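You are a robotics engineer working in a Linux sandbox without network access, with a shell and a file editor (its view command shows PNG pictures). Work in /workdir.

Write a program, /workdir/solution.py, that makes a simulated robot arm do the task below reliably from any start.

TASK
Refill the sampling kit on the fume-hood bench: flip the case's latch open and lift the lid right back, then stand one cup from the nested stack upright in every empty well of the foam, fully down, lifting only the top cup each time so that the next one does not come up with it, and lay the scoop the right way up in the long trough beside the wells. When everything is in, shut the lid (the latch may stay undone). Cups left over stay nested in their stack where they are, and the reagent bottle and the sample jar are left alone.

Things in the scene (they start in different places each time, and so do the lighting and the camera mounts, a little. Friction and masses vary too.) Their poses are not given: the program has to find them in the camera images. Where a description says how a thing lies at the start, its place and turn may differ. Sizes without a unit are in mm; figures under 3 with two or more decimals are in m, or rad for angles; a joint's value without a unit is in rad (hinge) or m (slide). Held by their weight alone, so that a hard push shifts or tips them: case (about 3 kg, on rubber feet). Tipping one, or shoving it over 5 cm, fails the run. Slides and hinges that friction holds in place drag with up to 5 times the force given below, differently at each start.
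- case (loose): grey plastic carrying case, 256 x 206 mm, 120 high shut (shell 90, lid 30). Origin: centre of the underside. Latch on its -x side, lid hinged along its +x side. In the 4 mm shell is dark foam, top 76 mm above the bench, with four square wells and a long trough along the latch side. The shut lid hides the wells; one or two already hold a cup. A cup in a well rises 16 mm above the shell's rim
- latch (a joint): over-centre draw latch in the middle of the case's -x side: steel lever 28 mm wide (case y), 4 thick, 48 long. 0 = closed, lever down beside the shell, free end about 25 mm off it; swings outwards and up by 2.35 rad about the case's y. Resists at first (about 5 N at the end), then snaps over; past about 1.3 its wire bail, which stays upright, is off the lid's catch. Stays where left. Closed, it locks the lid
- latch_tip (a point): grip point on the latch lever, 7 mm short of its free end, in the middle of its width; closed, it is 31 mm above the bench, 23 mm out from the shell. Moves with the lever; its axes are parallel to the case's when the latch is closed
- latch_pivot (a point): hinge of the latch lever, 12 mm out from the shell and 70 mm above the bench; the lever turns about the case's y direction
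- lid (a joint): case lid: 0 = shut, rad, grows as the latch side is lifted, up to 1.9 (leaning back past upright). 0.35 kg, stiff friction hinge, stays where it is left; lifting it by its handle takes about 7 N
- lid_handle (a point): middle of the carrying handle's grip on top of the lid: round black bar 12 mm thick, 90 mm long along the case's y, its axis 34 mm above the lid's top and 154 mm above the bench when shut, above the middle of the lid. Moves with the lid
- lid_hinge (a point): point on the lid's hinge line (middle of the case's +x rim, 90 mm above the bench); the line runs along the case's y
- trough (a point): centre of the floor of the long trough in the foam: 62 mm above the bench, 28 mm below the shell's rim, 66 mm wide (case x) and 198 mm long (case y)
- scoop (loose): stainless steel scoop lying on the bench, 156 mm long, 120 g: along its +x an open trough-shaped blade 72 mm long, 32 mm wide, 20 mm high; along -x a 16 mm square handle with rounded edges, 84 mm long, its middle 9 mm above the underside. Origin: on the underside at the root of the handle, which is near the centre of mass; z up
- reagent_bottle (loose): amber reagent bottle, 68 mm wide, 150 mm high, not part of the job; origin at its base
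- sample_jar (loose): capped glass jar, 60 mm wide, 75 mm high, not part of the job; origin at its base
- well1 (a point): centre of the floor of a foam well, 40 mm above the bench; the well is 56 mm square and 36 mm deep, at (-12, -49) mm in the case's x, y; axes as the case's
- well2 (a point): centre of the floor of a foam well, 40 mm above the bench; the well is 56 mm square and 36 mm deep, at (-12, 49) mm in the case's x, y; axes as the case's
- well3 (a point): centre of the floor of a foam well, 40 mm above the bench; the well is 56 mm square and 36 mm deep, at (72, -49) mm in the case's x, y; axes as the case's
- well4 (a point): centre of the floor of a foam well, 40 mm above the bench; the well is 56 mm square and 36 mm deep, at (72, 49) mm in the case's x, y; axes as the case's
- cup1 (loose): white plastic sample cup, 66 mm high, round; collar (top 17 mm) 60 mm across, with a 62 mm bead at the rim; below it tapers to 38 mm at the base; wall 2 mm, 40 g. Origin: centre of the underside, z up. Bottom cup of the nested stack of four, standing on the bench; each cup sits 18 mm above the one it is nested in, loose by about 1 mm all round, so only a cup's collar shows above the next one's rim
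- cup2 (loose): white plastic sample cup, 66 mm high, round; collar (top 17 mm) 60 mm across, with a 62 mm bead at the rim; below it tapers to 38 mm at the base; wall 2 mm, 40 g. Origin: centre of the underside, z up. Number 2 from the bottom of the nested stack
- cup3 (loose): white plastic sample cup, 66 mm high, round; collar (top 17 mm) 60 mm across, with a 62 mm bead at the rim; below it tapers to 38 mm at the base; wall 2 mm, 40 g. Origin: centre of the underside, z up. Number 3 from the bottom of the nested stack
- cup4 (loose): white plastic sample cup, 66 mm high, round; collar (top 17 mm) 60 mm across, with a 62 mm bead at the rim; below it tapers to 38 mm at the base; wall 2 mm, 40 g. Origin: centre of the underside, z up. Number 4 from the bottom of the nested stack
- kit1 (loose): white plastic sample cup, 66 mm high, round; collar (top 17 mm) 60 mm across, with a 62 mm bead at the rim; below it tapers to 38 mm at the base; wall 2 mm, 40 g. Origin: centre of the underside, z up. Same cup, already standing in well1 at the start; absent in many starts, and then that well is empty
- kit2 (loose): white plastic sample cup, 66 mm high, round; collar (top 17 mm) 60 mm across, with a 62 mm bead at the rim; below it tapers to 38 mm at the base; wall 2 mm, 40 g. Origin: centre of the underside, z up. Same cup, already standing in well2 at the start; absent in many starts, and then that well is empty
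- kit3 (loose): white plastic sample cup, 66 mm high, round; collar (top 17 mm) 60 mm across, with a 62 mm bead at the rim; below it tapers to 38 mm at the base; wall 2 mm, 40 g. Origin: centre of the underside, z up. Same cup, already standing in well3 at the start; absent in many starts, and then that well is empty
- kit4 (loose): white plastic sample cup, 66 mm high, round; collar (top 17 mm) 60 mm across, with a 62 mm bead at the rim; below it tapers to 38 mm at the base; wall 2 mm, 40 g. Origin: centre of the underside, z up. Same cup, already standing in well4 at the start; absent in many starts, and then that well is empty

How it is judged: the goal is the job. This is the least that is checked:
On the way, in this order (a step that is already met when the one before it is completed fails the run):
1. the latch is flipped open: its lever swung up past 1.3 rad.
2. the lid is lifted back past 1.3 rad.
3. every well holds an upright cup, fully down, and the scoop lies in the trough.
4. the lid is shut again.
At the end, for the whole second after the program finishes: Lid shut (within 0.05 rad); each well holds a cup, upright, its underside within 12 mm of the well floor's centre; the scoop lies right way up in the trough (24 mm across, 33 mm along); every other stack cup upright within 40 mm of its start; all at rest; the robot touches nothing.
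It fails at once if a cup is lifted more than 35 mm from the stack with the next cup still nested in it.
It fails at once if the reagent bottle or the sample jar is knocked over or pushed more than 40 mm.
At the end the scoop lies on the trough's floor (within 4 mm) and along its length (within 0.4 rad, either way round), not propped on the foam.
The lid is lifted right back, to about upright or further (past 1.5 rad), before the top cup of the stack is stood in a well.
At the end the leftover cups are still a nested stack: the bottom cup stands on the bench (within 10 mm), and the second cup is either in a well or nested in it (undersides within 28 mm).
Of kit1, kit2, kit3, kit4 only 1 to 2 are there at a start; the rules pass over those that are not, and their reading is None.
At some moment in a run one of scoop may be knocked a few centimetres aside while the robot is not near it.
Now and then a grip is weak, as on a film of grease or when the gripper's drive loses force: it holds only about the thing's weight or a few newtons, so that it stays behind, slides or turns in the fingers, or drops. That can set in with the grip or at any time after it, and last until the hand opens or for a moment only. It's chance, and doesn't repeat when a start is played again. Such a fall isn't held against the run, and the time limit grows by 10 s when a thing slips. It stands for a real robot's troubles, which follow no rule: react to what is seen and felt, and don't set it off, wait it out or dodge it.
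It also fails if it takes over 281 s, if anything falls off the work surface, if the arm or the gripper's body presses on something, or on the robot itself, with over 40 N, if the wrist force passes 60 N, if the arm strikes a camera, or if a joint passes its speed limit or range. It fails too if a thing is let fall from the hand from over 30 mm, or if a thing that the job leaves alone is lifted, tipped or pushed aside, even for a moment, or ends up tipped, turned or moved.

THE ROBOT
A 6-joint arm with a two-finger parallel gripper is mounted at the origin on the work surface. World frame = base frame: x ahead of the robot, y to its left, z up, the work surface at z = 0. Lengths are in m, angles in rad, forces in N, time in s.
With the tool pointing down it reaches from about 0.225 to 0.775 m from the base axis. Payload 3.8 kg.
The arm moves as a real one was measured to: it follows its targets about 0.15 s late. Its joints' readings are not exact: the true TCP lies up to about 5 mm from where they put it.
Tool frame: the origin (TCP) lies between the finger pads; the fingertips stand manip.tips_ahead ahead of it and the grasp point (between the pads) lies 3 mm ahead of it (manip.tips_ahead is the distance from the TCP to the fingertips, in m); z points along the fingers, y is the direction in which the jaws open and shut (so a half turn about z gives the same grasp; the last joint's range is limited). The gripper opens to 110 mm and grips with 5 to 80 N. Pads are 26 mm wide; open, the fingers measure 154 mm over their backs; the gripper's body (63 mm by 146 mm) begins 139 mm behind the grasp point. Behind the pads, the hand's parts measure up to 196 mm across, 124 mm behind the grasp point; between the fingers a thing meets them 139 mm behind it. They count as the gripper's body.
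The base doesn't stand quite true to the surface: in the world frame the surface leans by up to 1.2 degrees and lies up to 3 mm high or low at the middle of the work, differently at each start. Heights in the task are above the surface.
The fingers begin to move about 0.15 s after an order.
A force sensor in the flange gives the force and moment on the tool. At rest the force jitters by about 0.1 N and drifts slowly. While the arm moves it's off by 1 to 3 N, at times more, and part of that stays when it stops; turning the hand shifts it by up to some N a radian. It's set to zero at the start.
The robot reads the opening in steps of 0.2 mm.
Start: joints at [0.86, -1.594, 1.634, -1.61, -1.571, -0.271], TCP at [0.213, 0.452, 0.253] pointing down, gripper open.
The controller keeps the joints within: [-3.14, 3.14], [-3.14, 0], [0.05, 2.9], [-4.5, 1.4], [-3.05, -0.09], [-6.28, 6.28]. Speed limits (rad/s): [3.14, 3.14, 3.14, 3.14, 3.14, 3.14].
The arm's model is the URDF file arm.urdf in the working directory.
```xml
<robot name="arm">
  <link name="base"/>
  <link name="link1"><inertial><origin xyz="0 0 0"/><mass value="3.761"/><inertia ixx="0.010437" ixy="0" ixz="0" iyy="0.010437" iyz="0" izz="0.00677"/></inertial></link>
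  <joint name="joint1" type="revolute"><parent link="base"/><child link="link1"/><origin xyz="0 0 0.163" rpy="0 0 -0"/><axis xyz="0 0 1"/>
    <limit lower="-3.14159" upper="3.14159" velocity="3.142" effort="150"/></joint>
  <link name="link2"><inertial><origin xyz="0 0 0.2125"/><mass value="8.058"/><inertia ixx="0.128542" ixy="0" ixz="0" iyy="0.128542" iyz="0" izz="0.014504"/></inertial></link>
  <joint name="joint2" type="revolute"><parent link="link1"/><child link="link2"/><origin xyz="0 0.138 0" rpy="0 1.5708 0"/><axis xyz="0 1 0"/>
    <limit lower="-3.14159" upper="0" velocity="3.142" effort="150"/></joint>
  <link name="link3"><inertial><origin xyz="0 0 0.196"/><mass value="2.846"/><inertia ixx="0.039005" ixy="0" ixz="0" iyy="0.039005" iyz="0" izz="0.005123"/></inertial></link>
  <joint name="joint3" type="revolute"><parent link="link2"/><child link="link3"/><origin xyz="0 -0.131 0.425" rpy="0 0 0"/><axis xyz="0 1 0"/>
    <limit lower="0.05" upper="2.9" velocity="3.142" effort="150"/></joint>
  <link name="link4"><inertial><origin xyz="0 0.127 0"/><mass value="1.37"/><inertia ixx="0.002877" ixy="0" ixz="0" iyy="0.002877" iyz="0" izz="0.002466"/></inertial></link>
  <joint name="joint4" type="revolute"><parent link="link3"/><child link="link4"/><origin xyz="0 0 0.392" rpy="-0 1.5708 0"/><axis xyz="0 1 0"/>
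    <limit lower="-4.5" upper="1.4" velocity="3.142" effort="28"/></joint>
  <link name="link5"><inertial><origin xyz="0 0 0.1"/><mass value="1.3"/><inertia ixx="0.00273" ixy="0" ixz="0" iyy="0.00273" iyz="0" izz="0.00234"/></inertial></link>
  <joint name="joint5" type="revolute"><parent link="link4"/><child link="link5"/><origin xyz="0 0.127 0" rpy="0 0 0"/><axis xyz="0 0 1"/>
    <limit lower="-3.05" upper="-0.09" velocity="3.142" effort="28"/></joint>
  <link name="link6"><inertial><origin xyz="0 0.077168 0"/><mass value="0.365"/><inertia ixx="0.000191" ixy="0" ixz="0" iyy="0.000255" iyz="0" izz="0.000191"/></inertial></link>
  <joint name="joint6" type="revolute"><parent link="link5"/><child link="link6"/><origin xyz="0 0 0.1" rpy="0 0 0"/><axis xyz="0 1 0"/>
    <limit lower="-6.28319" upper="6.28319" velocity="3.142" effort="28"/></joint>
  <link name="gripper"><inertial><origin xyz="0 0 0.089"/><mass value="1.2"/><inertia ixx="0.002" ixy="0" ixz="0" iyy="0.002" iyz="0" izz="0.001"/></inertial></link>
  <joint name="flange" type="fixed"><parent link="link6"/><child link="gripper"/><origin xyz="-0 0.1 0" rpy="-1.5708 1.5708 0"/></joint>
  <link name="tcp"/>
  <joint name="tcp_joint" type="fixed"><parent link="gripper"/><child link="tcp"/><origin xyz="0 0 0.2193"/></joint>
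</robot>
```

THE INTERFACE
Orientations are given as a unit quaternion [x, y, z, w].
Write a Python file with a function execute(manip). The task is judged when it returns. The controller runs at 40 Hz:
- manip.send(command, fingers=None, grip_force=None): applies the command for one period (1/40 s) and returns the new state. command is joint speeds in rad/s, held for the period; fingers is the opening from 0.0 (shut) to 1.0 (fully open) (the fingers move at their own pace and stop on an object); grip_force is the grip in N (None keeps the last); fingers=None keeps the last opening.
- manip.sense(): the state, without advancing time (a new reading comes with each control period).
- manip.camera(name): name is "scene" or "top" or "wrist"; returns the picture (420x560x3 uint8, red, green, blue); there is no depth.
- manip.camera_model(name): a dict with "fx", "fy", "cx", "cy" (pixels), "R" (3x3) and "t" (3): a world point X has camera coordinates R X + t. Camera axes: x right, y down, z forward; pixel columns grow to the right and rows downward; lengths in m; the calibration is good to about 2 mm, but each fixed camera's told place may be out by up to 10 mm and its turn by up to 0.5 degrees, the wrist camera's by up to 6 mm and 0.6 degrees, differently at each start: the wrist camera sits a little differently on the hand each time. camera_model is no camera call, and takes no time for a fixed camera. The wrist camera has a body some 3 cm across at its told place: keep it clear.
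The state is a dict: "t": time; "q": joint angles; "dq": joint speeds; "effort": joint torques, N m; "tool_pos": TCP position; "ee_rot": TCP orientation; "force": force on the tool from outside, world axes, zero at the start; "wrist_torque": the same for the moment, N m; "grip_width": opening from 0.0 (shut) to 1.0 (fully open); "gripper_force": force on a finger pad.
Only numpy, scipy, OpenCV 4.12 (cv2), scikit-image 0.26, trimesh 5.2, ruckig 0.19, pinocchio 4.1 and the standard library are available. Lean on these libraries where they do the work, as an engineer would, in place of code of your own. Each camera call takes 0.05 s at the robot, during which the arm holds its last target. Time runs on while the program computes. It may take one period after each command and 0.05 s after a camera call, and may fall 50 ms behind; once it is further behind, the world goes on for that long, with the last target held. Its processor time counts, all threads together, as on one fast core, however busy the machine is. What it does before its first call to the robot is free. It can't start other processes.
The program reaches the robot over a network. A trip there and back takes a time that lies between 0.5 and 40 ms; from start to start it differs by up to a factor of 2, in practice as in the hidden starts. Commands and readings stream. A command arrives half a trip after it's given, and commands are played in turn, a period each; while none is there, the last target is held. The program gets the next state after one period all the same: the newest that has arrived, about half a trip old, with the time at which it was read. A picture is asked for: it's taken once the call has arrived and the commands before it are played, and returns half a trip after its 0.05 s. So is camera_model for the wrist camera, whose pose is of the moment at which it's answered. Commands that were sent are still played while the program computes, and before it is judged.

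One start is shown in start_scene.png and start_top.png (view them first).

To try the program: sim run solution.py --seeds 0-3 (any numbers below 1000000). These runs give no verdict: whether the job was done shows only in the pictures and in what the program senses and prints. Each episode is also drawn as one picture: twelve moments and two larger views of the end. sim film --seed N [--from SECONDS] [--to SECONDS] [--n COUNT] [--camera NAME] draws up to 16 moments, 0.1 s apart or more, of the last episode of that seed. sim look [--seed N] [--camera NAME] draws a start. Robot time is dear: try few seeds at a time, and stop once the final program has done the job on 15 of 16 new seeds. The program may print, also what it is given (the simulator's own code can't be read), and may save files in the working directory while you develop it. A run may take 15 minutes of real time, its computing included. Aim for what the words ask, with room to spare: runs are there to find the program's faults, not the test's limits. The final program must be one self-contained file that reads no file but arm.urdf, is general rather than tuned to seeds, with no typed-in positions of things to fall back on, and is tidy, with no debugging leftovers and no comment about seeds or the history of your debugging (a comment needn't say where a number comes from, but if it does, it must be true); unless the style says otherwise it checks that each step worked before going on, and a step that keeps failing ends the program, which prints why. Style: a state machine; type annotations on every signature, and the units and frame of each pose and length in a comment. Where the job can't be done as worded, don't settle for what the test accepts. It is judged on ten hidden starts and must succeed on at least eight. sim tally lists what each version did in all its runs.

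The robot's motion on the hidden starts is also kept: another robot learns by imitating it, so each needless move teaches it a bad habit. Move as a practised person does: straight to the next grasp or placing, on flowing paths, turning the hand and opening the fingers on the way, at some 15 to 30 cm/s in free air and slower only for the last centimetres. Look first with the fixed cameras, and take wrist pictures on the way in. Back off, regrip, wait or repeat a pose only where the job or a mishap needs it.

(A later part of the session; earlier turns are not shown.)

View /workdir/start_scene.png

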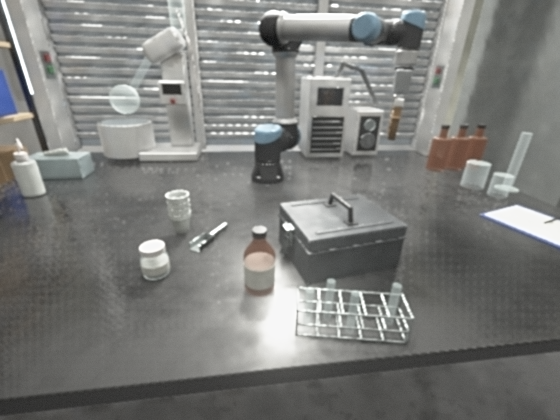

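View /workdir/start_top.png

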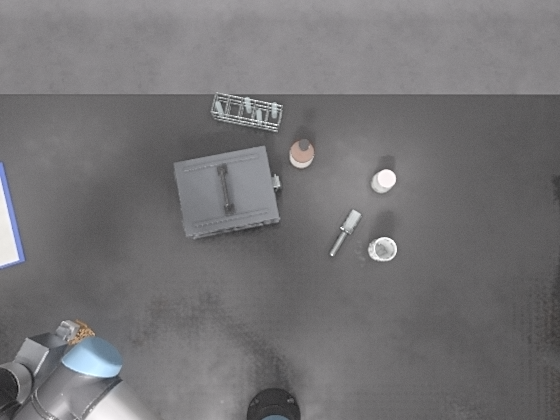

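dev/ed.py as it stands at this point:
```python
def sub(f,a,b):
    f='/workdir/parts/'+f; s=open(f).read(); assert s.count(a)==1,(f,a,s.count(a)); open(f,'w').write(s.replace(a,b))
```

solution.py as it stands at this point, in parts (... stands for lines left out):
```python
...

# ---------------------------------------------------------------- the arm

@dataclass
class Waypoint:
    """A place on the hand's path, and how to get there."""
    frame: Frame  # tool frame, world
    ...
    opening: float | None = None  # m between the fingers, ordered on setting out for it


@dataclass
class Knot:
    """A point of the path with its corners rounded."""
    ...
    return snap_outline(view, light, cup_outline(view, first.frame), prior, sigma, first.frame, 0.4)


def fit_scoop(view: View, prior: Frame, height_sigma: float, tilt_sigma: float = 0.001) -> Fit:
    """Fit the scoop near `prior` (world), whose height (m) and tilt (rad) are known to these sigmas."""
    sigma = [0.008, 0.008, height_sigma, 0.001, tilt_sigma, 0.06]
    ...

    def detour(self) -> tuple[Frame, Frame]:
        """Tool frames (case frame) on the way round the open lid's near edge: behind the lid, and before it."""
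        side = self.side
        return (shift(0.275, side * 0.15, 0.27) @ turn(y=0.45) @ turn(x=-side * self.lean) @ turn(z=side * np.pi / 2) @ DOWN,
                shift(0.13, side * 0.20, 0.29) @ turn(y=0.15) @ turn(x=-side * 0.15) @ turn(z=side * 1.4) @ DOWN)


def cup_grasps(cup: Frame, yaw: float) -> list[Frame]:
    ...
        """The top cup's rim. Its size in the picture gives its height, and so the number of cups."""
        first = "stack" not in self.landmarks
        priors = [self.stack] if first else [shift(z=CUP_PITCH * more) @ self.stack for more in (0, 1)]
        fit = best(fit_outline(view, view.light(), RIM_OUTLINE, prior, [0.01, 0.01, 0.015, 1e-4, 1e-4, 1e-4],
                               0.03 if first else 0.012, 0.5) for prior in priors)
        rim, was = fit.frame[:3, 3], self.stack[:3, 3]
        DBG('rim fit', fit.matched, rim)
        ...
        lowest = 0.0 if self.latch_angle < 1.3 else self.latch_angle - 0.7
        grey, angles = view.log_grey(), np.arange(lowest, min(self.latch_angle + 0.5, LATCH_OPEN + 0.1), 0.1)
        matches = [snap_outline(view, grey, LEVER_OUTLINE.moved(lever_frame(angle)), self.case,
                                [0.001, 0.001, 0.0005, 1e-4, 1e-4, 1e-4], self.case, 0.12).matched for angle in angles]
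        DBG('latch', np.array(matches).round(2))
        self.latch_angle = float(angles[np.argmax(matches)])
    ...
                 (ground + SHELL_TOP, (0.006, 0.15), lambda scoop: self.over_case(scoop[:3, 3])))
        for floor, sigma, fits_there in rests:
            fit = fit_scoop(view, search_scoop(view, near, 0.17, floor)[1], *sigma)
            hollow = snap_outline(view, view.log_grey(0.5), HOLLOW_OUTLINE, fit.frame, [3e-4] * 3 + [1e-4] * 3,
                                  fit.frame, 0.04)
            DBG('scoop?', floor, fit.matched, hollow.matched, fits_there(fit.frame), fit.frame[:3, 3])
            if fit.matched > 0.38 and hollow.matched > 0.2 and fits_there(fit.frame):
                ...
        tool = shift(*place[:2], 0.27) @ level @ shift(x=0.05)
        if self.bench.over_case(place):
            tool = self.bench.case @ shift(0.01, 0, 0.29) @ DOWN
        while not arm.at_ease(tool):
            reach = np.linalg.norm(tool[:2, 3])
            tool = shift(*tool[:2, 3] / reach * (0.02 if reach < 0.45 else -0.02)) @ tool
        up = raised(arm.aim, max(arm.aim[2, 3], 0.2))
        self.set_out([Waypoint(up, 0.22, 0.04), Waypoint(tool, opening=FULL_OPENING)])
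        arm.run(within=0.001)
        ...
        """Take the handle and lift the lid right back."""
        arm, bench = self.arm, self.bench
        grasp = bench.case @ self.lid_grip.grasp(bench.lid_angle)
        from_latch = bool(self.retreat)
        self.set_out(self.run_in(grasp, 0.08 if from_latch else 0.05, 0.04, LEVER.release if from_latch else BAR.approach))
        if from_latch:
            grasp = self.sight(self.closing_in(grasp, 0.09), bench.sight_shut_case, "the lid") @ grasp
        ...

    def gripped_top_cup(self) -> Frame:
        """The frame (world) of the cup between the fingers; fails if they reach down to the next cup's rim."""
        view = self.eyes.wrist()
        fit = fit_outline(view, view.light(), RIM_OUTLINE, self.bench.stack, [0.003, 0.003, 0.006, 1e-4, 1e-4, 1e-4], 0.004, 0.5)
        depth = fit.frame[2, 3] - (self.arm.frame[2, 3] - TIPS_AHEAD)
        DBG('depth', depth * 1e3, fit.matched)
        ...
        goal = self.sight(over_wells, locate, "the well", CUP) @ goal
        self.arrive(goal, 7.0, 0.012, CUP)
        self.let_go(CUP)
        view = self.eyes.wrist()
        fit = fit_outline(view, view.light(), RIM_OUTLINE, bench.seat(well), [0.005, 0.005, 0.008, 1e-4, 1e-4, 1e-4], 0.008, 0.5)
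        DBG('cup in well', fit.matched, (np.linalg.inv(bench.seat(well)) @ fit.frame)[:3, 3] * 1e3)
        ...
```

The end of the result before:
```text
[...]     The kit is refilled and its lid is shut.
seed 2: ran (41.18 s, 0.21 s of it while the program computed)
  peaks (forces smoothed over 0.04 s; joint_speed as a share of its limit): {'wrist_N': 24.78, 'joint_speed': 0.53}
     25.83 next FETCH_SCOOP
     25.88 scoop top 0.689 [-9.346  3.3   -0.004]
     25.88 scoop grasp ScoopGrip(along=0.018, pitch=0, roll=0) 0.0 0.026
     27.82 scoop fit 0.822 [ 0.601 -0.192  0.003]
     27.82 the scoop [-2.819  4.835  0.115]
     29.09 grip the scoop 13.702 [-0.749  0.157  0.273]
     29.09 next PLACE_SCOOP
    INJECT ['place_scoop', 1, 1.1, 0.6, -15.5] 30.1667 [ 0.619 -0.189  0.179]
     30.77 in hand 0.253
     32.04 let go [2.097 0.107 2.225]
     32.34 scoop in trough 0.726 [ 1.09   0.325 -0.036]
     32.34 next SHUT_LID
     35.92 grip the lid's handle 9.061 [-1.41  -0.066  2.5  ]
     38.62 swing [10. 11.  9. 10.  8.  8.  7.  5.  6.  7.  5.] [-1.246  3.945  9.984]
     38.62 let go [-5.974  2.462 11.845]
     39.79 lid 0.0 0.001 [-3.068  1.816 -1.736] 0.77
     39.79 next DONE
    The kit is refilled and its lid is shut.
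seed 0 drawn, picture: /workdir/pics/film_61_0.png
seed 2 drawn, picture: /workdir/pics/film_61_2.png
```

```bash
cd /workdir; cp -r parts dev/parts_dbg; python3 - <<'E'
import re,glob
for f in glob.glob('parts/*.py'):
    s=open(f).read()
    s=re.sub(r"def DBG\(\*a\):\n.*\n\n\nCLOCK = lambda: 0.0\n\n\n","",s)
    s=''.join(l for l in s.splitlines(True) if not l.strip().startswith('DBG('))
    open(f,'w').write(s.strip('\n')+'\n')
E
cat > build.sh <<'E'
#!/bin/bash
cd /workdir; python3 -c "
import glob
open('solution.py','w').write('\n\n'.join(open(f).read() for f in sorted(glob.glob('parts/*.py'))))"
E
./build.sh; grep -n "DBG\|CLOCK" solution.py; awk 'length>120{print FILENAME":"FNR": "$0}' parts/*.py; python3 - <<'E'
import ast,re,collections
src=open('/workdir/solution.py').read(); t=ast.parse(src)
words=collections.Counter(re.findall(r'\w+',src))
for n in ast.walk(t):
    if isinstance(n,(ast.FunctionDef,ast.ClassDef)) and words[n.name]<2: print('unused',n.name)
    if isinstance(n,ast.FunctionDef):
        if n.returns is None or any(a.annotation is None and a.arg!='self' for a in n.args.args): print('annot',n.name)
        st={x.id for x in ast.walk(n) if isinstance(x,ast.Name) and isinstance(x.ctx,ast.Store)}|{a.arg for a in n.args.args}
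        ld={x.id for x in ast.walk(n) if isinstance(x,ast.Name) and isinstance(x.ctx,ast.Load)}
        if st-ld-{'_','self'}: print('unused local',n.name,st-ld)
    if isinstance(n,ast.Name) and isinstance(n.ctx,ast.Store) and n.id.isupper() and words[n.id]<2: print('const',n.id)
    if isinstance(n,ast.alias) and words[n.asname or n.name]<2: print('imp',n.name)
E
wc -l solution.py
```

```text
parts/4_fit.py:126:         matched = trust[np.abs(offsets - jac @ update) < 1.5].sum() / max(np.isfinite(strengths).sum(), 0.5 * len(trust))
parts/4_fit.py:176:     """The lid's top, ribs and handle bar (case frame, lid shut), as seen when that frame is carried to `lid` (world)."""
parts/4_fit.py:237:         """A wrist picture with the hand hidden, placed by the joint angles 0.05 s before the reading that follows it."""
parts/5_grasps.py:85:         return (shift(0.275, side * 0.15, 0.27) @ turn(y=0.45) @ turn(x=-side * self.lean) @ turn(z=side * np.pi / 2) @ DOWN,
parts/6_job.py:101:         fit = fit_outline(view, view.log_grey(), outline, self.case, [0.002, 0.002, 0.001, 1e-4, 1e-4, 1e-4], 0.004, 0.07)
parts/6_job.py:531:         self.set_out(self.run_in(grasp, 0.08 if from_latch else 0.05, 0.04, LEVER.release if from_latch else BAR.approach))
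parts/6_job.py:550:             grasp, way_round = self.handle_left, [Waypoint(bench.case @ before, blend=0.1), Waypoint(bench.case @ behind, blend=0.07)]
parts/6_job.py:608:         fit = fit_outline(view, view.light(), RIM_OUTLINE, self.bench.stack, [0.003, 0.003, 0.006, 1e-4, 1e-4, 1e-4], 0.004, 0.5)
parts/6_job.py:652:         fit = fit_outline(view, view.light(), RIM_OUTLINE, bench.seat(well), [0.005, 0.005, 0.008, 1e-4, 1e-4, 1e-4], 0.008, 0.5)
unused execute
imp annotations
unused __post_init__
unused __add__
1823 solution.py
```

```bash
cd /workdir/dev; python3 - <<'E'
from ed import sub
sub('4_fit.py','''        matched = trust[np.abs(offsets - jac @ update) < 1.5].sum() / max(np.isfinite(strengths).sum(), 0.5 * len(trust))
''','''        in_view = max(np.isfinite(strengths).sum(), 0.5 * len(trust))
        matched = trust[np.abs(offsets - jac @ update) < 1.5].sum() / in_view
''')
sub('4_fit.py','''"""The lid's top, ribs and handle bar (case frame, lid shut), as seen when that frame is carried to `lid` (world)."""''','''"""The lid's top, ribs and handle (case frame, lid shut), as seen with that frame carried to `lid` (world)."""''')
sub('4_fit.py','''"""A wrist picture with the hand hidden, placed by the joint angles 0.05 s before the reading that follows it."""''','''"""A wrist picture with the hand hidden, placed by the joint angles 0.05 s before the next reading."""''')
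sub('4_fit.py','''def fit_scoop(''','''def fit_rim(view: View, prior: Frame, place_sigma: float, height_sigma: float, reach: float) -> Fit:
    """Fit an upright cup's rim within `reach` m of `prior` (world), which is known to these sigmas (m)."""
    sigma = [place_sigma, place_sigma, height_sigma, *UNTURNED]
    return fit_outline(view, view.light(), RIM_OUTLINE, prior, sigma, reach, 0.5)


def fit_scoop(''')
sub('4_fit.py','''@dataclass
class Outline:''','''UNTURNED = (1e-4, 1e-4, 1e-4)  # rad, sigmas that keep a fit from turning the thing


@dataclass
class Outline:''')
sub('5_grasps.py','''        side = self.side
        return (shift(0.275, side * 0.15, 0.27) @ turn(y=0.45) @ turn(x=-side * self.lean) @ turn(z=side * np.pi / 2) @ DOWN,
                shift(0.13, side * 0.20, 0.29) @ turn(y=0.15) @ turn(x=-side * 0.15) @ turn(z=side * 1.4) @ DOWN)''','''        side = self.side
        behind = shift(0.275, side * 0.15, 0.27) @ turn(y=0.45) @ turn(x=-side * self.lean) @ turn(z=side * np.pi / 2)
        before = shift(0.13, side * 0.20, 0.29) @ turn(y=0.15) @ turn(x=-side * 0.15) @ turn(z=side * 1.4)
        return behind @ DOWN, before @ DOWN''')
sub('6_job.py','[0.002, 0.002, 0.001, 1e-4, 1e-4, 1e-4], 0.004','[0.002, 0.002, 0.001, *UNTURNED], 0.004')
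sub('6_job.py','[0.001, 0.001, 0.0005, 1e-4, 1e-4, 1e-4]','[0.001, 0.001, 0.0005, *UNTURNED]')
sub('6_job.py','''            hollow = snap_outline(view, view.log_grey(0.5), HOLLOW_OUTLINE, fit.frame, [3e-4] * 3 + [1e-4] * 3,
''','''            hollow = snap_outline(view, view.log_grey(0.5), HOLLOW_OUTLINE, fit.frame, [3e-4, 3e-4, 3e-4, *UNTURNED],
''')
sub('6_job.py','''        fit = best(fit_outline(view, view.light(), RIM_OUTLINE, prior, [0.01, 0.01, 0.015, 1e-4, 1e-4, 1e-4],
                               0.03 if first else 0.012, 0.5) for prior in priors)''','''        fit = best(fit_rim(view, prior, 0.01, 0.015, 0.03 if first else 0.012) for prior in priors)''')
sub('6_job.py','''        view = self.eyes.wrist()
        fit = fit_outline(view, view.light(), RIM_OUTLINE, self.bench.stack, [0.003, 0.003, 0.006, 1e-4, 1e-4, 1e-4], 0.004, 0.5)''','''        fit = fit_rim(self.eyes.wrist(), self.bench.stack, 0.003, 0.006, 0.004)''')
sub('6_job.py','''        view = self.eyes.wrist()
        fit = fit_outline(view, view.light(), RIM_OUTLINE, bench.seat(well), [0.005, 0.005, 0.008, 1e-4, 1e-4, 1e-4], 0.008, 0.5)''','''        fit = fit_rim(self.eyes.wrist(), bench.seat(well), 0.005, 0.008, 0.008)''')
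sub('6_job.py','''        self.set_out(self.run_in(grasp, 0.08 if from_latch else 0.05, 0.04, LEVER.release if from_latch else BAR.approach))
        if from_latch:
            grasp = self.sight(self.closing_in(grasp, 0.09), bench.sight_shut_case, "the lid") @ grasp
''','''        if self.retreat:  # coming from the latch, whose snap may have shifted the case
            self.set_out(self.run_in(grasp, 0.08, 0.04, LEVER.release))
            grasp = self.sight(self.closing_in(grasp, 0.09), bench.sight_shut_case, "the lid") @ grasp
        else:
            self.set_out(self.run_in(grasp, 0.05, 0.04, BAR.approach))
''')
sub('6_job.py','''        from_latch = bool(self.retreat)
''','')
sub('6_job.py','''            grasp, way_round = self.handle_left, [Waypoint(bench.case @ before, blend=0.1), Waypoint(bench.case @ behind, blend=0.07)]''','''            grasp = self.handle_left
            way_round = [Waypoint(bench.case @ before, blend=0.1), Waypoint(bench.case @ behind, blend=0.07)]''')
sub('6_job.py','''        while not arm.at_ease(tool):
            reach = np.linalg.norm(tool[:2, 3])
            tool = shift(*tool[:2, 3] / reach * (0.02 if reach < 0.45 else -0.02)) @ tool
''','''        while not arm.at_ease(tool) and abs((reach := np.linalg.norm(tool[:2, 3])) - 0.45) > 0.02:
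            tool = shift(*tool[:2, 3] / reach * np.copysign(0.02, 0.45 - reach)) @ tool
''')
E
../build.sh; cd ..; awk 'length>120' solution.py; sed -n '/^class Bench/,$p' solution.py
```

```text
class Bench:
    """What is known of the things on the bench, in the world frame, and how each is sighted anew.

    Each sight_* method takes a wrist view, updates the thing, and returns the rigid change (world) from where
    it was thought to be to where it is; or None if it does not show.
    """

    def __init__(self, top: View, tcp: Array) -> None:
        """Find everything in the first top picture; tcp (m, world) is where the fingers are."""
        self.first_top = top
        self.case = fit_outline(top, top.log_grey(), LID_OUTLINE, search_case(top),
                                [0.01, 0.01, 1e-4, 1e-4, 1e-4, 0.05], 0.006, 0.08).frame
        self.stack = shift(*search_stack(top))  # the top cup's frame
        self.stack_count = STACK_CUPS
        score, self.scoop = search_scoop(top, WORK_CENTRE, 0.36, 0.0)
        if score < 0.5:
            raise JobFailed("the scoop is not to be seen")
        self.bottle, self.jar = search_bottle(top, tcp), search_jar(top)  # m, as the top camera has them
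        self.landmarks: dict[str, tuple[Array, Array]] = {}  # a place, and the top camera's error there (m)
        self.filled: list[bool] | None = None  # per well, once they have been seen
        self.interior_sighted = False
        self.latch_angle = self.lid_angle = 0.0  # rad

    def top_error(self, place: Array) -> Array:
        """What to add (m, world) to the top camera's reading near a place (m); its z is the bench's height."""
        if not self.landmarks:
            return np.zeros(3)
        weights = [1 / (np.linalg.norm((at - place)[:2]) + 0.01) for at, _ in self.landmarks.values()]
        return np.average([error for _, error in self.landmarks.values()], axis=0, weights=weights)

    def over_case(self, place: Array) -> bool:
        """Whether a world point (m) is over the case's shell."""
        return bool(np.all(np.abs(apply(np.linalg.inv(self.case), place)[:2]) < CASE_HALF))

    def seat(self, well: int) -> Frame:
        """The frame (world) of a cup that is fully down in this well."""
        return self.case @ shift(*WELLS[well]) @ shift(z=CUP_HEIGHT)

    def well_of(self, cup: Frame) -> int | None:
        """The well in which a cup (world) stands fully down, if any."""
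        for well in range(len(WELLS)):
            if cup[2, 2] > 0.96 and np.linalg.norm((cup - self.seat(well))[:3, 3]) < 0.009:
                return well
        return None

    def in_trough(self, scoop: Frame) -> bool:
        """Whether a scoop (world) lies along the trough's floor."""
        local = np.linalg.inv(self.case) @ scoop
        middle = apply(local, [(SCOOP_BLADE - SCOOP_HANDLE) / 2, 0, 0])
        return bool(np.all(np.abs(middle - TROUGH) < [0.019, 0.023, 0.008]) and abs(local[1, 0]) > 0.95)

    def posts(self) -> list[Post]:
        """The bottle, the jar, the stack and the cups in the wells."""
        bottle, jar = (place[:2] + self.top_error(place)[:2] for place in (self.bottle, self.jar))
        ground = self.top_error(self.bottle)[2]
        cups = [self.stack] + [self.seat(well) for well, full in enumerate(self.filled or []) if full]
        return [Post(bottle, BOTTLE_RADIUS, ground + 0.100), Post(bottle, 0.028, ground + 0.118),
                Post(bottle, 0.017, ground + BOTTLE_HEIGHT), Post(jar, JAR_RADIUS, ground + JAR_HEIGHT),
                *(Post(cup[:2, 3], CUP_RADIUS, cup[2, 3]) for cup in cups)]

    def obstacles(self, target: Array) -> list[Post | Block]:
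        """What the hand must keep clear of, with the case open, when it reaches for a thing at target (m, world)."""
        bail = Block(self.case @ shift(-0.141, 0, 0.095), (0.013, 0.022, 0.033))
        lever = Block(self.case @ lever_frame(self.latch_angle) @ shift(-0.147, 0, 0.046), (0.010, 0.015, 0.025))
        blocks = [bail, lever, Block(self.case @ lid_frame(self.lid_angle) @ shift(z=0.105), (0.132, 0.107, 0.015))]
        if not self.over_case(target):
            blocks.append(Block(self.case @ shift(z=SHELL_TOP / 2), (0.132, 0.107, SHELL_TOP / 2)))
        return [*blocks, *(post for post in self.posts() if np.linalg.norm(post.centre - target[:2]) > 0.02)]

    def cruise_height(self, start: Frame, end: Frame, hang: float, radius: float) -> float:
        """TCP height (m, world) from start to end, for a load of this radius that hangs this far below it (m)."""
        line = np.linspace(start[:2, 3], end[:2, 3], 16)
        tops = [post.height for post in self.posts()
                if np.linalg.norm(line - post.centre, axis=1).min() < post.radius + radius + 0.015]
        return max([self.case[2, 3] + 0.13, *tops]) + 0.015 + hang

    def move_case(self, fit: Fit, needed: float) -> Frame | None:
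        """Take a fit of the case if at least this share of it is matched; returns the change (world)."""
        if fit.matched < needed:
            return None
        change, self.case = fit.frame @ np.linalg.inv(self.case), fit.frame
        return change

    def sight_shut_case(self, view: View) -> Frame | None:
        """The shut lid. The first sighting also shows how far out the top camera is."""
        first, was = "case" not in self.landmarks, apply(self.case, HANDLE)
        sigma = [0.01, 0.01, 0.008, 0.01, 0.01, 0.02] if first else [0.004, 0.004, 0.003, 0.005, 0.005, 0.015]
        change = self.move_case(fit_outline(view, view.log_grey(), lid_outline(view, self.case), self.case, sigma,
                                            0.025 if first else 0.01, 0.07), 0.35)
        if first and change is not None:
            error = apply(self.case, HANDLE) - was
            self.landmarks["case"] = was, error
            self.stack, self.scoop = shift(*error) @ self.stack, shift(*error) @ self.scoop
        return change

    def sight_lever(self, view: View) -> Frame:
        """The latch's lever. Steel may show no edges; then the lid's sighting stands."""
        outline = LEVER_OUTLINE.moved(lever_frame(self.latch_angle))
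        fit = fit_outline(view, view.log_grey(), outline, self.case, [0.002, 0.002, 0.001, *UNTURNED], 0.004, 0.07)
        change = self.move_case(fit, 0.45)
        return np.eye(4) if change is None else change

    def sight_interior(self, view: View) -> Frame | None:
        """The open case, which opening the lid may have shifted."""
        change = self.move_case(fit_outline(view, view.light(), interior_outline(self.filled), self.case,
                                            [0.006, 0.006, 0.002, 0.004, 0.004, 0.02], 0.015, 0.15), 0.35)
        if change is None:
            return np.eye(4) if self.interior_sighted else None
        self.interior_sighted = True
        return change

    def sight_stack(self, view: View) -> Frame | None:
        """The top cup's rim. Its size in the picture gives its height, and so the number of cups."""
        first = "stack" not in self.landmarks
        priors = [self.stack] if first else [shift(z=CUP_PITCH * more) @ self.stack for more in (0, 1)]
        fit = best(fit_rim(view, prior, 0.01, 0.015, 0.03 if first else 0.012) for prior in priors)
        rim, was = fit.frame[:3, 3], self.stack[:3, 3]
        if fit.matched < 0.45:
            return None
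        if first:
            self.landmarks["stack"] = rim, rim - was + self.top_error(was)
        else:
            self.stack_count += round((rim[2] - was[2]) / CUP_PITCH)
        self.stack = shift(*rim)
        return shift(*rim - was)

    def sight_scoop(self, view: View) -> Frame | None:
        """The scoop, near where it was or knocked aside."""
        place = self.scoop[:3, 3]
        found = search_scoop(view, place, KNOCK_RADIUS, place[2])[1]
        sigma = (0.006, 0.15) if self.over_case(place) else (0.0015, 0.001)
        fit = best(fit_scoop(view, prior, *sigma) for prior in (self.scoop, found))
        if fit.matched < 0.33:
            return None
        change, self.scoop = fit.frame @ np.linalg.inv(self.scoop), fit.frame
        return change

    def spot_scoop(self, top: View, near: Array, radius: float = KNOCK_RADIUS) -> bool:
        """Look for the scoop on the bench, within `radius` m of a place (m, world), in an uncorrected top picture."""
        undo = shift(*-self.top_error(self.case[:3, 3]))
        kit = apply(undo @ self.case, rectangle((0, 0, SHELL_TOP), CASE_HALF, 0).points)
        score, scoop = search_scoop(top, near, radius, 0.0, kit)
        if score > 0.7:
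            self.scoop = shift(*self.top_error(scoop[:3, 3])) @ scoop
        return score > 0.7

    def count_cups(self, top: View) -> None:
        """See which wells hold a cup, in an uncorrected top picture of the open case."""
        grey, undo = top.log_grey(), shift(*-self.top_error(self.case[:3, 3]))
        foam = np.percentile(top.rectify(grey, undo @ self.case @ shift(z=FOAM_TOP), 0.004, 22), 30)
        levels = [np.median(top.rectify(grey, undo @ self.seat(well), 0.004, 5)) - foam for well in range(len(WELLS))]
        if min(levels) > 0.3:
            raise StepFailed("no empty well shows in the top picture")
        self.filled = [bool(level > 0.3) for level in levels]

    def measure_latch(self, view: View) -> None:
        """Find the angle of a lever that slipped from the fingers at latch_angle, in a wrist view."""
        lowest = 0.0 if self.latch_angle < 1.3 else self.latch_angle - 0.7
        grey, angles = view.log_grey(), np.arange(lowest, min(self.latch_angle + 0.5, LATCH_OPEN + 0.1), 0.1)
        matches = [snap_outline(view, grey, LEVER_OUTLINE.moved(lever_frame(angle)), self.case,
                                [0.001, 0.001, 0.0005, *UNTURNED], self.case, 0.12).matched for angle in angles]
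        self.latch_angle = float(angles[np.argmax(matches)])

    def measure_lid(self, view: View, slides: Sequence[float] = (0.0,)) -> bool:
        """Find the lid's angle, near the one last known, in a wrist view; returns whether the lid shows.

        slides are the distances (m, along its x) by which the case may have been dragged.
        """
        grey, fits = view.log_grey(), []
        for slide, angle in product(slides, np.unique(np.clip(self.lid_angle + np.linspace(-0.2, 0.2, 7), 0, 1.9))):
            lid = self.case @ shift(x=slide) @ lid_frame(angle)
            outline = lid_outline(view, lid, -1 if angle < 0.8 else 0).moved(shift(*-HINGE))
            fits.append(fit_outline(view, grey, outline, lid @ shift(*HINGE),
                                    [0.003, 0.003, 0.002, 0.005, 0.04, 0.01], 0.005, 0.07))
        fit = best(fits)
        hinge = np.linalg.inv(self.case @ shift(*HINGE)) @ fit.frame
        if fit.matched < 0.3:
            return False
        self.case = self.case @ shift(*hinge[:2, 3])
        self.lid_angle = max(float(np.arctan2(hinge[0, 2], hinge[0, 0])), 0.0)
        return True

    def fit_fallen_cup(self, view: View, pixel: Array) -> Fit | None:
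        """The cup seen at this pixel of a wrist view, on the bench or in the case, in whatever way it rests."""
        ground = self.top_error(view.point_at(pixel, 0.03))[2]
        rests = [(False, ground, tilt, (0.001, 0.01)) for tilt in (0, CUP_LYING_TILT, np.pi)]
        rests += [(True, self.case[2, 3] + floor, tilt, (0.008, 0.2)) for floor, tilt in CUP_RESTS_IN_CASE]
        fits = []
        for in_case, floor, tilt, slack in rests:
            attitude = turn(y=tilt) @ shift(z=0.028)
            middle = view.point_at(pixel, floor - apply(attitude, CUP_POINTS)[:, 2].min())
            if self.over_case(middle) == in_case:
                fits += [fit_loose_cup(view, shift(*middle) @ turn(z=yaw) @ attitude, loose_cup_sigma(tilt, *slack))
                         for yaw in (np.arange(0, 2 * np.pi, 0.5) if 0 < tilt < np.pi else [0.0])]
        return best(fits) if fits else None

    def fit_fallen_scoop(self, view: View, near: Array) -> Frame | None:
        """The frame (world) of a right-way-up scoop near a place (m): in the trough, on the bench or on the kit."""
        ground = self.case[2, 3]
        rests = ((ground + TROUGH[2], (0.001, 0.001), self.in_trough),
                 (self.top_error(near)[2], (0.0015, 0.001), lambda scoop: not self.over_case(scoop[:3, 3])),
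                 (ground + SHELL_TOP, (0.006, 0.15), lambda scoop: self.over_case(scoop[:3, 3])))
        for floor, sigma, fits_there in rests:
            fit = fit_scoop(view, search_scoop(view, near, 0.17, floor)[1], *sigma)
            hollow = snap_outline(view, view.log_grey(0.5), HOLLOW_OUTLINE, fit.frame, [3e-4, 3e-4, 3e-4, *UNTURNED],
                                  fit.frame, 0.04)
            if fit.matched > 0.38 and hollow.matched > 0.2 and fits_there(fit.frame):
                return fit.frame
        return None


def loose_cup_sigma(tilt: float, height: float, lean: float) -> list[float]:
    """Sigmas (cup frame) of a cup at this tilt (rad), whose height (m) and tilt (rad) are known to these sigmas."""
    if 0.3 < tilt < np.pi - 0.3:
        return [height, 0.01, 0.01, 0.3, lean, 1e-4]
    return [0.01, 0.01, max(height, 0.002), 0.01, 0.01, 1e-4]


# ---------------------------------------------------------------- the job

class Step(Enum):
    """The states of the job. The two FIND steps are entered only after a mishap."""
    UNLATCH = auto()
    OPEN_LID = auto()
    FETCH_CUP = auto()
    PLACE_CUP = auto()
    FIND_CUP = auto()
    FETCH_SCOOP = auto()
    PLACE_SCOOP = auto()
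    FIND_SCOOP = auto()
    SHUT_LID = auto()
    DONE = auto()


@dataclass(frozen=True)
class Pinch:
    """How a thing is gripped."""
    name: str
    gaps: tuple[float, float]  # m, the least and the most between the soft pads while they hold it
    force: float  # N
    approach: float  # m, the opening on the way in
    release: float  # m, the opening that lets it go


LEVER = Pinch("the latch", (0.020, 0.036), 15.0, 0.042, 0.038)
BAR = Pinch("the lid's handle", (0.004, 0.016), 22.0, 0.030, 0.027)
CUP = Pinch("the cup", (0.053, 0.066), 12.0, 0.078, 0.075)
SCOOP = Pinch("the scoop", (0.008, 0.020), 25.0, 0.034, 0.026)

MAX_TRIES = 5


class Job:
    """The state machine. Each step returns the next one, and leaves its retreat for that step to flow out of."""

    def __init__(self, manip: Any) -> None:
        self.arm = Arm(manip)
        self.eyes = Eyes(manip, self.arm)
        self.bench = Bench(self.eyes.top(), self.arm.frame[:3, 3])
        self.lid_grip = self.choose_lid_grip()
        self.retreat: list[Waypoint] = []
        self.handle_left: Frame | None = None  # tool frame (world) for retaking the open lid's handle
        self.picked = np.eye(4)  # tool frame (world) at which the load was gripped
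        self.held = np.eye(4)  # the load's frame, in the tool frame
        self.fallen_cup: Frame | None = None  # cup frame (world) of a cup that is neither stacked nor in a well
        self.lost_at = np.zeros(3)  # m, world: where to look for a dropped load

    def run(self) -> None:
        """Do the steps until the job is done or one of them keeps failing."""
        steps = {Step.UNLATCH: (self.unlatch, self.recover_latch),
< truncated lines 271-566 >
...es.wrist(), np.linspace(-0.02, 0.02, 5))
        return step

    # ---- the cups

    def fetch_cup(self) -> Step:
        """Take the stack's top cup, or a fallen one, by its collar."""
        arm, bench = self.arm, self.bench
        stacked = self.fallen_cup is None
        cup = bench.stack if stacked else self.fallen_cup
        hand, obstacles = hand_points(CUP.approach), bench.obstacles(cup[:3, 3])

        def room_for(tool: Frame) -> float:
            tools = [tool, backed(tool, 0.05), backed(tool, 0.1)]
            return clearance(tools, hand, obstacles) if arm.at_ease(tools[0]) and arm.at_ease(tools[2]) else -np.inf

        grasp, room = first_clear(cup_grasps(cup, heading(bench.case)), room_for, 0.015)
        if room < -0.003:
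            raise JobFailed("the cup cannot be reached without pushing something")
        self.set_out(self.run_in(grasp, max(0.09, 0.205 - grasp[2, 3]), 0.06, CUP.approach))
        locate = bench.sight_stack if stacked else self.sight_fallen_cup
        grasp = self.sight(self.closing_in(grasp, 0.115), locate, "the cup") @ grasp
        self.arrive(grasp, 6.0, 0.004)
        if stacked:
            top = self.eyes.top()
            if bench.filled is None:
                bench.count_cups(top)
            if bench.filled.count(False) == 1:
                bench.spot_scoop(top, bench.scoop[:3, 3])
        self.grip(CUP)
        self.picked = arm.aim
        self.held = cup_in_hand(self.picked, self.gripped_top_cup() if stacked else self.fallen_cup)
        if stacked:
            bench.stack, bench.stack_count = shift(z=-CUP_PITCH) @ bench.stack, bench.stack_count - 1
        self.fallen_cup = None
        return Step.PLACE_CUP

    def gripped_top_cup(self) -> Frame:
        """The frame (world) of the cup between the fingers; fails if they reach down to the next cup's rim."""
        fit = fit_rim(self.eyes.wrist(), self.bench.stack, 0.003, 0.006, 0.004)
        depth = fit.frame[2, 3] - (self.arm.frame[2, 3] - TIPS_AHEAD)
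        if fit.matched < 0.45:
            return self.bench.stack
        if depth > CUP_PITCH - 0.0015:
            raise StepFailed("the fingers reach down to the next cup")
        return fit.frame

    def sight_fallen_cup(self, view: View) -> Frame | None:
        """Refit the fallen cup on the way in; returns the change (world) of its place and heading."""
        was = self.fallen_cup
        tilt = float(np.arccos(was[2, 2]))
        fit = fit_loose_cup(view, was, loose_cup_sigma(tilt, 0.003, 0.02))
        if fit.matched < 0.45:
            return None
        turned = wrap(np.arctan2(*fit.frame[1::-1, 2]) - np.arctan2(*was[1::-1, 2])) if tilt > 0.3 else 0.0
        change = shift(*fit.frame[:3, 3]) @ turn(z=turned) @ shift(*-was[:3, 3])
        self.fallen_cup = change @ was
        return change

    def recover_cup_grasp(self) -> Step:
        """Let go and draw back; a fallen cup, which may have rolled, is looked for again."""
        cup = self.bench.stack if self.fallen_cup is None else self.fallen_cup
        self.back_off(CUP, max(0.11 - self.arm.distance_to(cup), 0.01))
        self.lost_at = cup[:3, 3]
        return Step.FETCH_CUP if self.fallen_cup is None else Step.FIND_CUP

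    def place_cup(self) -> Step:
        """Lift the cup clear, carry it over, stand it in an empty well and see that it is down."""
        arm, bench = self.arm, self.bench
        well = bench.filled.index(False)
        goal = bench.seat(well) @ shift(z=0.003) @ np.linalg.inv(self.held)
        height = bench.cruise_height(arm.aim, goal, CUP_HEIGHT + TIPS_AHEAD - CUP_GRIP_DEPTH, CUP_RADIUS)
        self.carry(CUP, goal, height, CUP_HEIGHT - CUP_PITCH + 0.004, UP)

        def locate(view: View) -> Frame | None:
            view.hide(apply(view.camera @ np.linalg.inv(self.eyes.mount) @ self.held, 1.1 * CUP_POINTS))
            return bench.sight_interior(view)

        over_wells = self.passing(raised(goal, height), 0.045 if WELLS[well, 0] < 0 else 0.08)
        goal = self.sight(over_wells, locate, "the well", CUP) @ goal
        self.arrive(goal, 7.0, 0.012, CUP)
        self.let_go(CUP)
        fit = fit_rim(self.eyes.wrist(), bench.seat(well), 0.005, 0.008, 0.008)
        if fit.matched < 0.4 or bench.well_of(fit.frame) != well:
            raise StepFailed("the cup is not seen to be down in its well")
        bench.filled[well] = True
        self.retreat = [Waypoint(raised(arm.aim, bench.case[2, 3] + 0.19), 0.22, 0.045)]
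        return self.after_cup()

    def after_cup(self) -> Step:
        """The step that follows when no cup is astray."""
        self.fallen_cup = None
        if all(self.bench.filled):
            return Step.FETCH_SCOOP
        if self.bench.stack_count == 0:
            raise JobFailed("the stack is used up")
        return Step.FETCH_CUP

    def recover_cup(self) -> Step:
        """After a failed carry: regrip a cup that has hardly moved, try again with one that is held, else seek it."""
        arm = self.arm
        if self.holds(CUP) and arm.distance_to(self.picked) < 0.035:
            arm.plan([Waypoint(self.picked, SLOW)])
            arm.run(lambda: arm.force[2] > 8, within=0.001)
            arm.halt(touching=True)
            self.let_go(CUP)
            arm.plan([Waypoint(self.picked, SLOW)])
            arm.run(within=0.001)
            self.grip(CUP)
        if self.holds(CUP):
            return Step.PLACE_CUP
        self.lost_at = arm.frame[:3, 3]
        self.back_off(CUP, 0.0)
        return Step.FIND_CUP

    def find_cup(self) -> Step:
        """Find a cup that was dropped: back in the stack, down in a well, or anywhere else."""
        bench, count = self.bench, self.bench.stack_count
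        if np.linalg.norm((self.lost_at - bench.stack[:3, 3])[:2]) < 0.04:
            self.back_off(CUP, max(0.11 - self.arm.distance_to(bench.stack), 0.0))
            bench.sight_stack(self.eyes.wrist())
            if bench.stack_count > count:
                return self.after_cup()
        spot = self.spot_fallen_cup()
        place = self.lost_at if spot is None else spot
        for _ in range(2):  # a cup that is seen aslant may be half hidden: look again from straight above it
            view = self.look_down_on(place)
            pixel = search_white_blob(view, np.r_[place[:2], 0.03], [post.corners(0.003) for post in bench.posts()])
            if pixel is None:
                break
            place = view.point_at(pixel, 0.03)
            if bench.over_case(place) or np.linalg.norm((place - view.camera[:3, 3])[:2]) < 0.1:
                break
        fit = None if pixel is None else bench.fit_fallen_cup(view, pixel)
        if fit is None or fit.matched < 0.48:
            self.lost_at = (self.lost_at + self.picked[:3, 3]) / 2
            raise StepFailed("the dropped cup is not in the wrist picture")
        well = bench.well_of(fit.frame)
        if well is not None and not bench.filled[well]:
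            bench.filled[well] = True
            return self.after_cup()
        if fit.frame[2, 2] < -0.5:
            raise JobFailed("the dropped cup stands upside down")
        self.fallen_cup = fit.frame
        return Step.FETCH_CUP

    def spot_fallen_cup(self) -> Array | None:
        """The place (m, world) of a white blob that is new in the top picture and is not the arm."""
        bench, joints = self.bench, self.arm.link_origins()
        top = self.eyes.top(bench.top_error(self.lost_at))
        known = [post.corners(0.008) for post in bench.posts()]
        for one, other, radius in zip(joints, joints[1:], (0.08, 0.07, 0.06, 0.06, 0.06, 0.09)):
            disc = circle(radius, 0, 0).points
            known.append(np.vstack([one + disc, other + disc]))
        pixel = search_white_blob(top, np.r_[self.lost_at[:2], 0.03], known, bench.first_top)
        return None if pixel is None else top.point_at(pixel, 0.03)

    # ---- the scoop

    def fetch_scoop(self) -> Step:
        """Take the scoop by its handle, as near the root and as squarely as its neighbours allow."""
        arm, bench = self.arm, self.bench
        if self.retreat:
            bench.spot_scoop(self.eyes.top(), bench.scoop[:3, 3])
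        midway = heading(bench.case) + self.lid_grip.side * np.pi / 4
        way = 0.0 if abs(wrap(heading(bench.scoop) - midway)) < np.pi / 2 else np.pi
        grip = self.choose_scoop_grip(way)
        doubt = 0.015 if bench.over_case(bench.scoop[:3, 3]) else 0.0  # m: on top of the kit, feel for the height
        planned = backed(bench.scoop @ grip.grasp(way), -doubt)
        self.set_out(self.run_in(planned, 0.16, 0.05, grip.opening))
        change = self.sight(self.closing_in(planned, 0.13), bench.sight_scoop, "the scoop")
        grasp = change @ planned
        if np.linalg.norm((grasp - planned)[:3, 3]) > 0.025 or abs(heading(change)) > 0.3:
            raise StepFailed("the scoop has moved")
        self.arrive(grasp, 5.0, 0.007 + 2 * doubt)
        self.grip(SCOOP)
        self.picked = arm.aim
        self.held = np.linalg.inv(replace(grip, roll=0.0).grasp(way))
        return Step.PLACE_SCOOP

    def choose_scoop_grip(self, way: float) -> ScoopGrip:
        """The least awkward grip with room for the hand, which points along the scoop (way 0) or against it (pi)."""
        scoop, obstacles = self.bench.scoop, self.bench.obstacles(self.bench.scoop[:3, 3])
        hands = {opening: hand_points(opening) for opening in {grip.opening for grip in SCOOP_GRIPS}}

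        def room_for(grip: ScoopGrip) -> float:
            grasp = scoop @ grip.grasp(way)
            tools = [backed(grasp, distance) for distance in (0, 0.008, 0.05, 0.1, 0.16)]
            room = clearance(tools, hands[grip.opening], obstacles)
            return room if room < -0.003 or (self.arm.at_ease(tools[0]) and self.arm.at_ease(tools[-1])) else -np.inf

        grip, room = first_clear(SCOOP_GRIPS, room_for, 0.010)
        if room < -0.003:
            raise JobFailed("the scoop cannot be reached without pushing something")
        return grip

    def recover_scoop_grasp(self) -> Step:
        """Let go, and look for the scoop afresh."""
        self.back_off(SCOOP, max(0.12 - self.arm.distance_to(self.bench.scoop), 0.01))
        self.lost_at = self.bench.scoop[:3, 3]
        return Step.FIND_SCOOP

    def place_scoop(self) -> Step:
        """Carry the scoop over, lay it on the trough's floor and see that it lies there."""
        arm, bench = self.arm, self.bench
        yaw = self.lid_grip.side * np.pi / 2 * np.sign(self.held[0, 0])
        bed = bench.case @ shift(*TROUGH) @ shift(x=0.002) @ turn(z=yaw) @ shift(x=(SCOOP_HANDLE - SCOOP_BLADE) / 2)
        goal = shift(z=0.002) @ bed @ np.linalg.inv(self.held)
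        height = bench.cruise_height(arm.aim, goal, 0.07, SCOOP_HANDLE + 0.03)
        self.carry(SCOOP, goal, height, 0.1, -arm.aim[:3, 2])
        over_trough = self.passing(raised(goal, height), 0.05)
        self.follow(lambda: self.fading(SCOOP) or over_trough(), SCOOP)
        if self.fading(SCOOP) or not self.scoop_as_gripped(self.eyes.wrist()):
            raise StepFailed("the scoop has come loose in the fingers")
        self.arrive(goal, 14.0, 0.008, SCOOP)
        self.let_go(SCOOP)
        fit = fit_scoop(self.eyes.wrist(), bed, 0.001)
        if fit.matched < 0.25 or not bench.in_trough(fit.frame):
            raise StepFailed("the scoop is not seen to lie in the trough")
        self.retreat = [Waypoint(raised(arm.aim, bench.case[2, 3] + 0.2), 0.22, 0.05)]
        return Step.SHUT_LID

    def scoop_as_gripped(self, view: View) -> bool:
        """Whether a wrist view shows the scoop where it was gripped, and not hanging blade down."""
        scoop = view.camera @ np.linalg.inv(self.eyes.mount) @ self.held
        sigma = [0.004, 0.002, 0.003, 0.02, 0.08, 0.02]
        return snap_outline(view, view.log_grey(), SCOOP_OUTLINE, scoop, sigma, scoop, 0.1).matched > 0.15

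    def recover_scoop(self) -> Step:
        """After a failed carry: lay a scoop that is still held back on the bench to grip it anew, else seek it."""
        arm, bench = self.arm, self.bench
        if self.holds(SCOOP):
            self.lay_scoop_back()
        self.lost_at = arm.frame[:3, 3]
        if arm.distance_to(self.picked) > 0.06:
            self.back_off(SCOOP, 0.0)
            return Step.FIND_SCOOP
        self.back_off(SCOOP, 0.13 - arm.distance_to(bench.scoop))
        return Step.FETCH_SCOOP

    def lay_scoop_back(self) -> None:
        """Lower the scoop where it lay until it touches, then swing down about the blade's tip until it is flat."""
        arm, bench = self.arm, self.bench
        along, spot = bench.scoop[:3, 0], shift(*(arm.aim - self.picked)[:2, 3]) @ self.picked
        way_back = []
        if np.linalg.norm((spot - self.picked)[:3, 3]) > 0.06:
            spot = shift(*0.04 * along) @ self.picked
            height = bench.cruise_height(arm.aim, spot, 0.11, SCOOP_HANDLE + 0.03)
            way_back = [Waypoint(raised(place, height), 0.2, 0.04) for place in (arm.aim, spot)]
        arm.plan([*way_back, Waypoint(spot, SLOW)])
        self.follow(lambda: arm.distance_to(spot) < 0.13, SCOOP)
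        arm.tare()
        arm.grip_force = 8.0  # loose enough for the handle to turn between the pads
        self.follow(lambda: arm.force[2] > 3, SCOOP, within=0.002)
        arm.halt(touching=True)
        drop = max((arm.aim - spot)[2, 3], 0.0)
        reach = max(SCOOP_BLADE - np.linalg.inv(self.held)[0, 3], drop)  # m from the pinch to the tip
        droop = np.arcsin(drop / reach)
        arc = [reach * ((np.cos(droop) - np.cos(angle)) * along + np.sin(angle) * UP) - drop * UP
               for angle in np.linspace(droop, 0, 8)]
        arm.plan([Waypoint(shift(*offset) @ arm.aim, SLOW) for offset in arc])
        self.follow(lambda: arm.force[2] > 20, SCOOP, within=0.002)
        arm.halt(touching=True)
        bench.scoop = shift(*(arm.aim - self.picked)[:2, 3]) @ bench.scoop

    def find_scoop(self) -> Step:
        """Find a scoop that was dropped or knocked aside: on the bench, in the trough, or on top of the kit."""
        bench = self.bench
        scoop = bench.fit_fallen_scoop(self.look_down_on(self.lost_at), self.lost_at)
        if scoop is None:
            midway = (bench.scoop[:3, 3] + self.lost_at) / 2
            radius = np.linalg.norm((self.lost_at - midway)[:2]) + KNOCK_RADIUS
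            self.lost_at = bench.scoop[:3, 3] if bench.spot_scoop(self.eyes.top(), midway, radius) else midway
            raise StepFailed("no scoop that lies the right way up is in the wrist picture")
        bench.scoop, self.lost_at = scoop, scoop[:3, 3]
        return Step.SHUT_LID if bench.in_trough(scoop) else Step.FETCH_SCOOP


def execute(manip: Any) -> None:
    """Entry point."""
    try:
        Job(manip).run()
        print("The kit is refilled and its lid is shut.")
    except JobFailed as failure:
        print(f"Stopped: {failure}")
```

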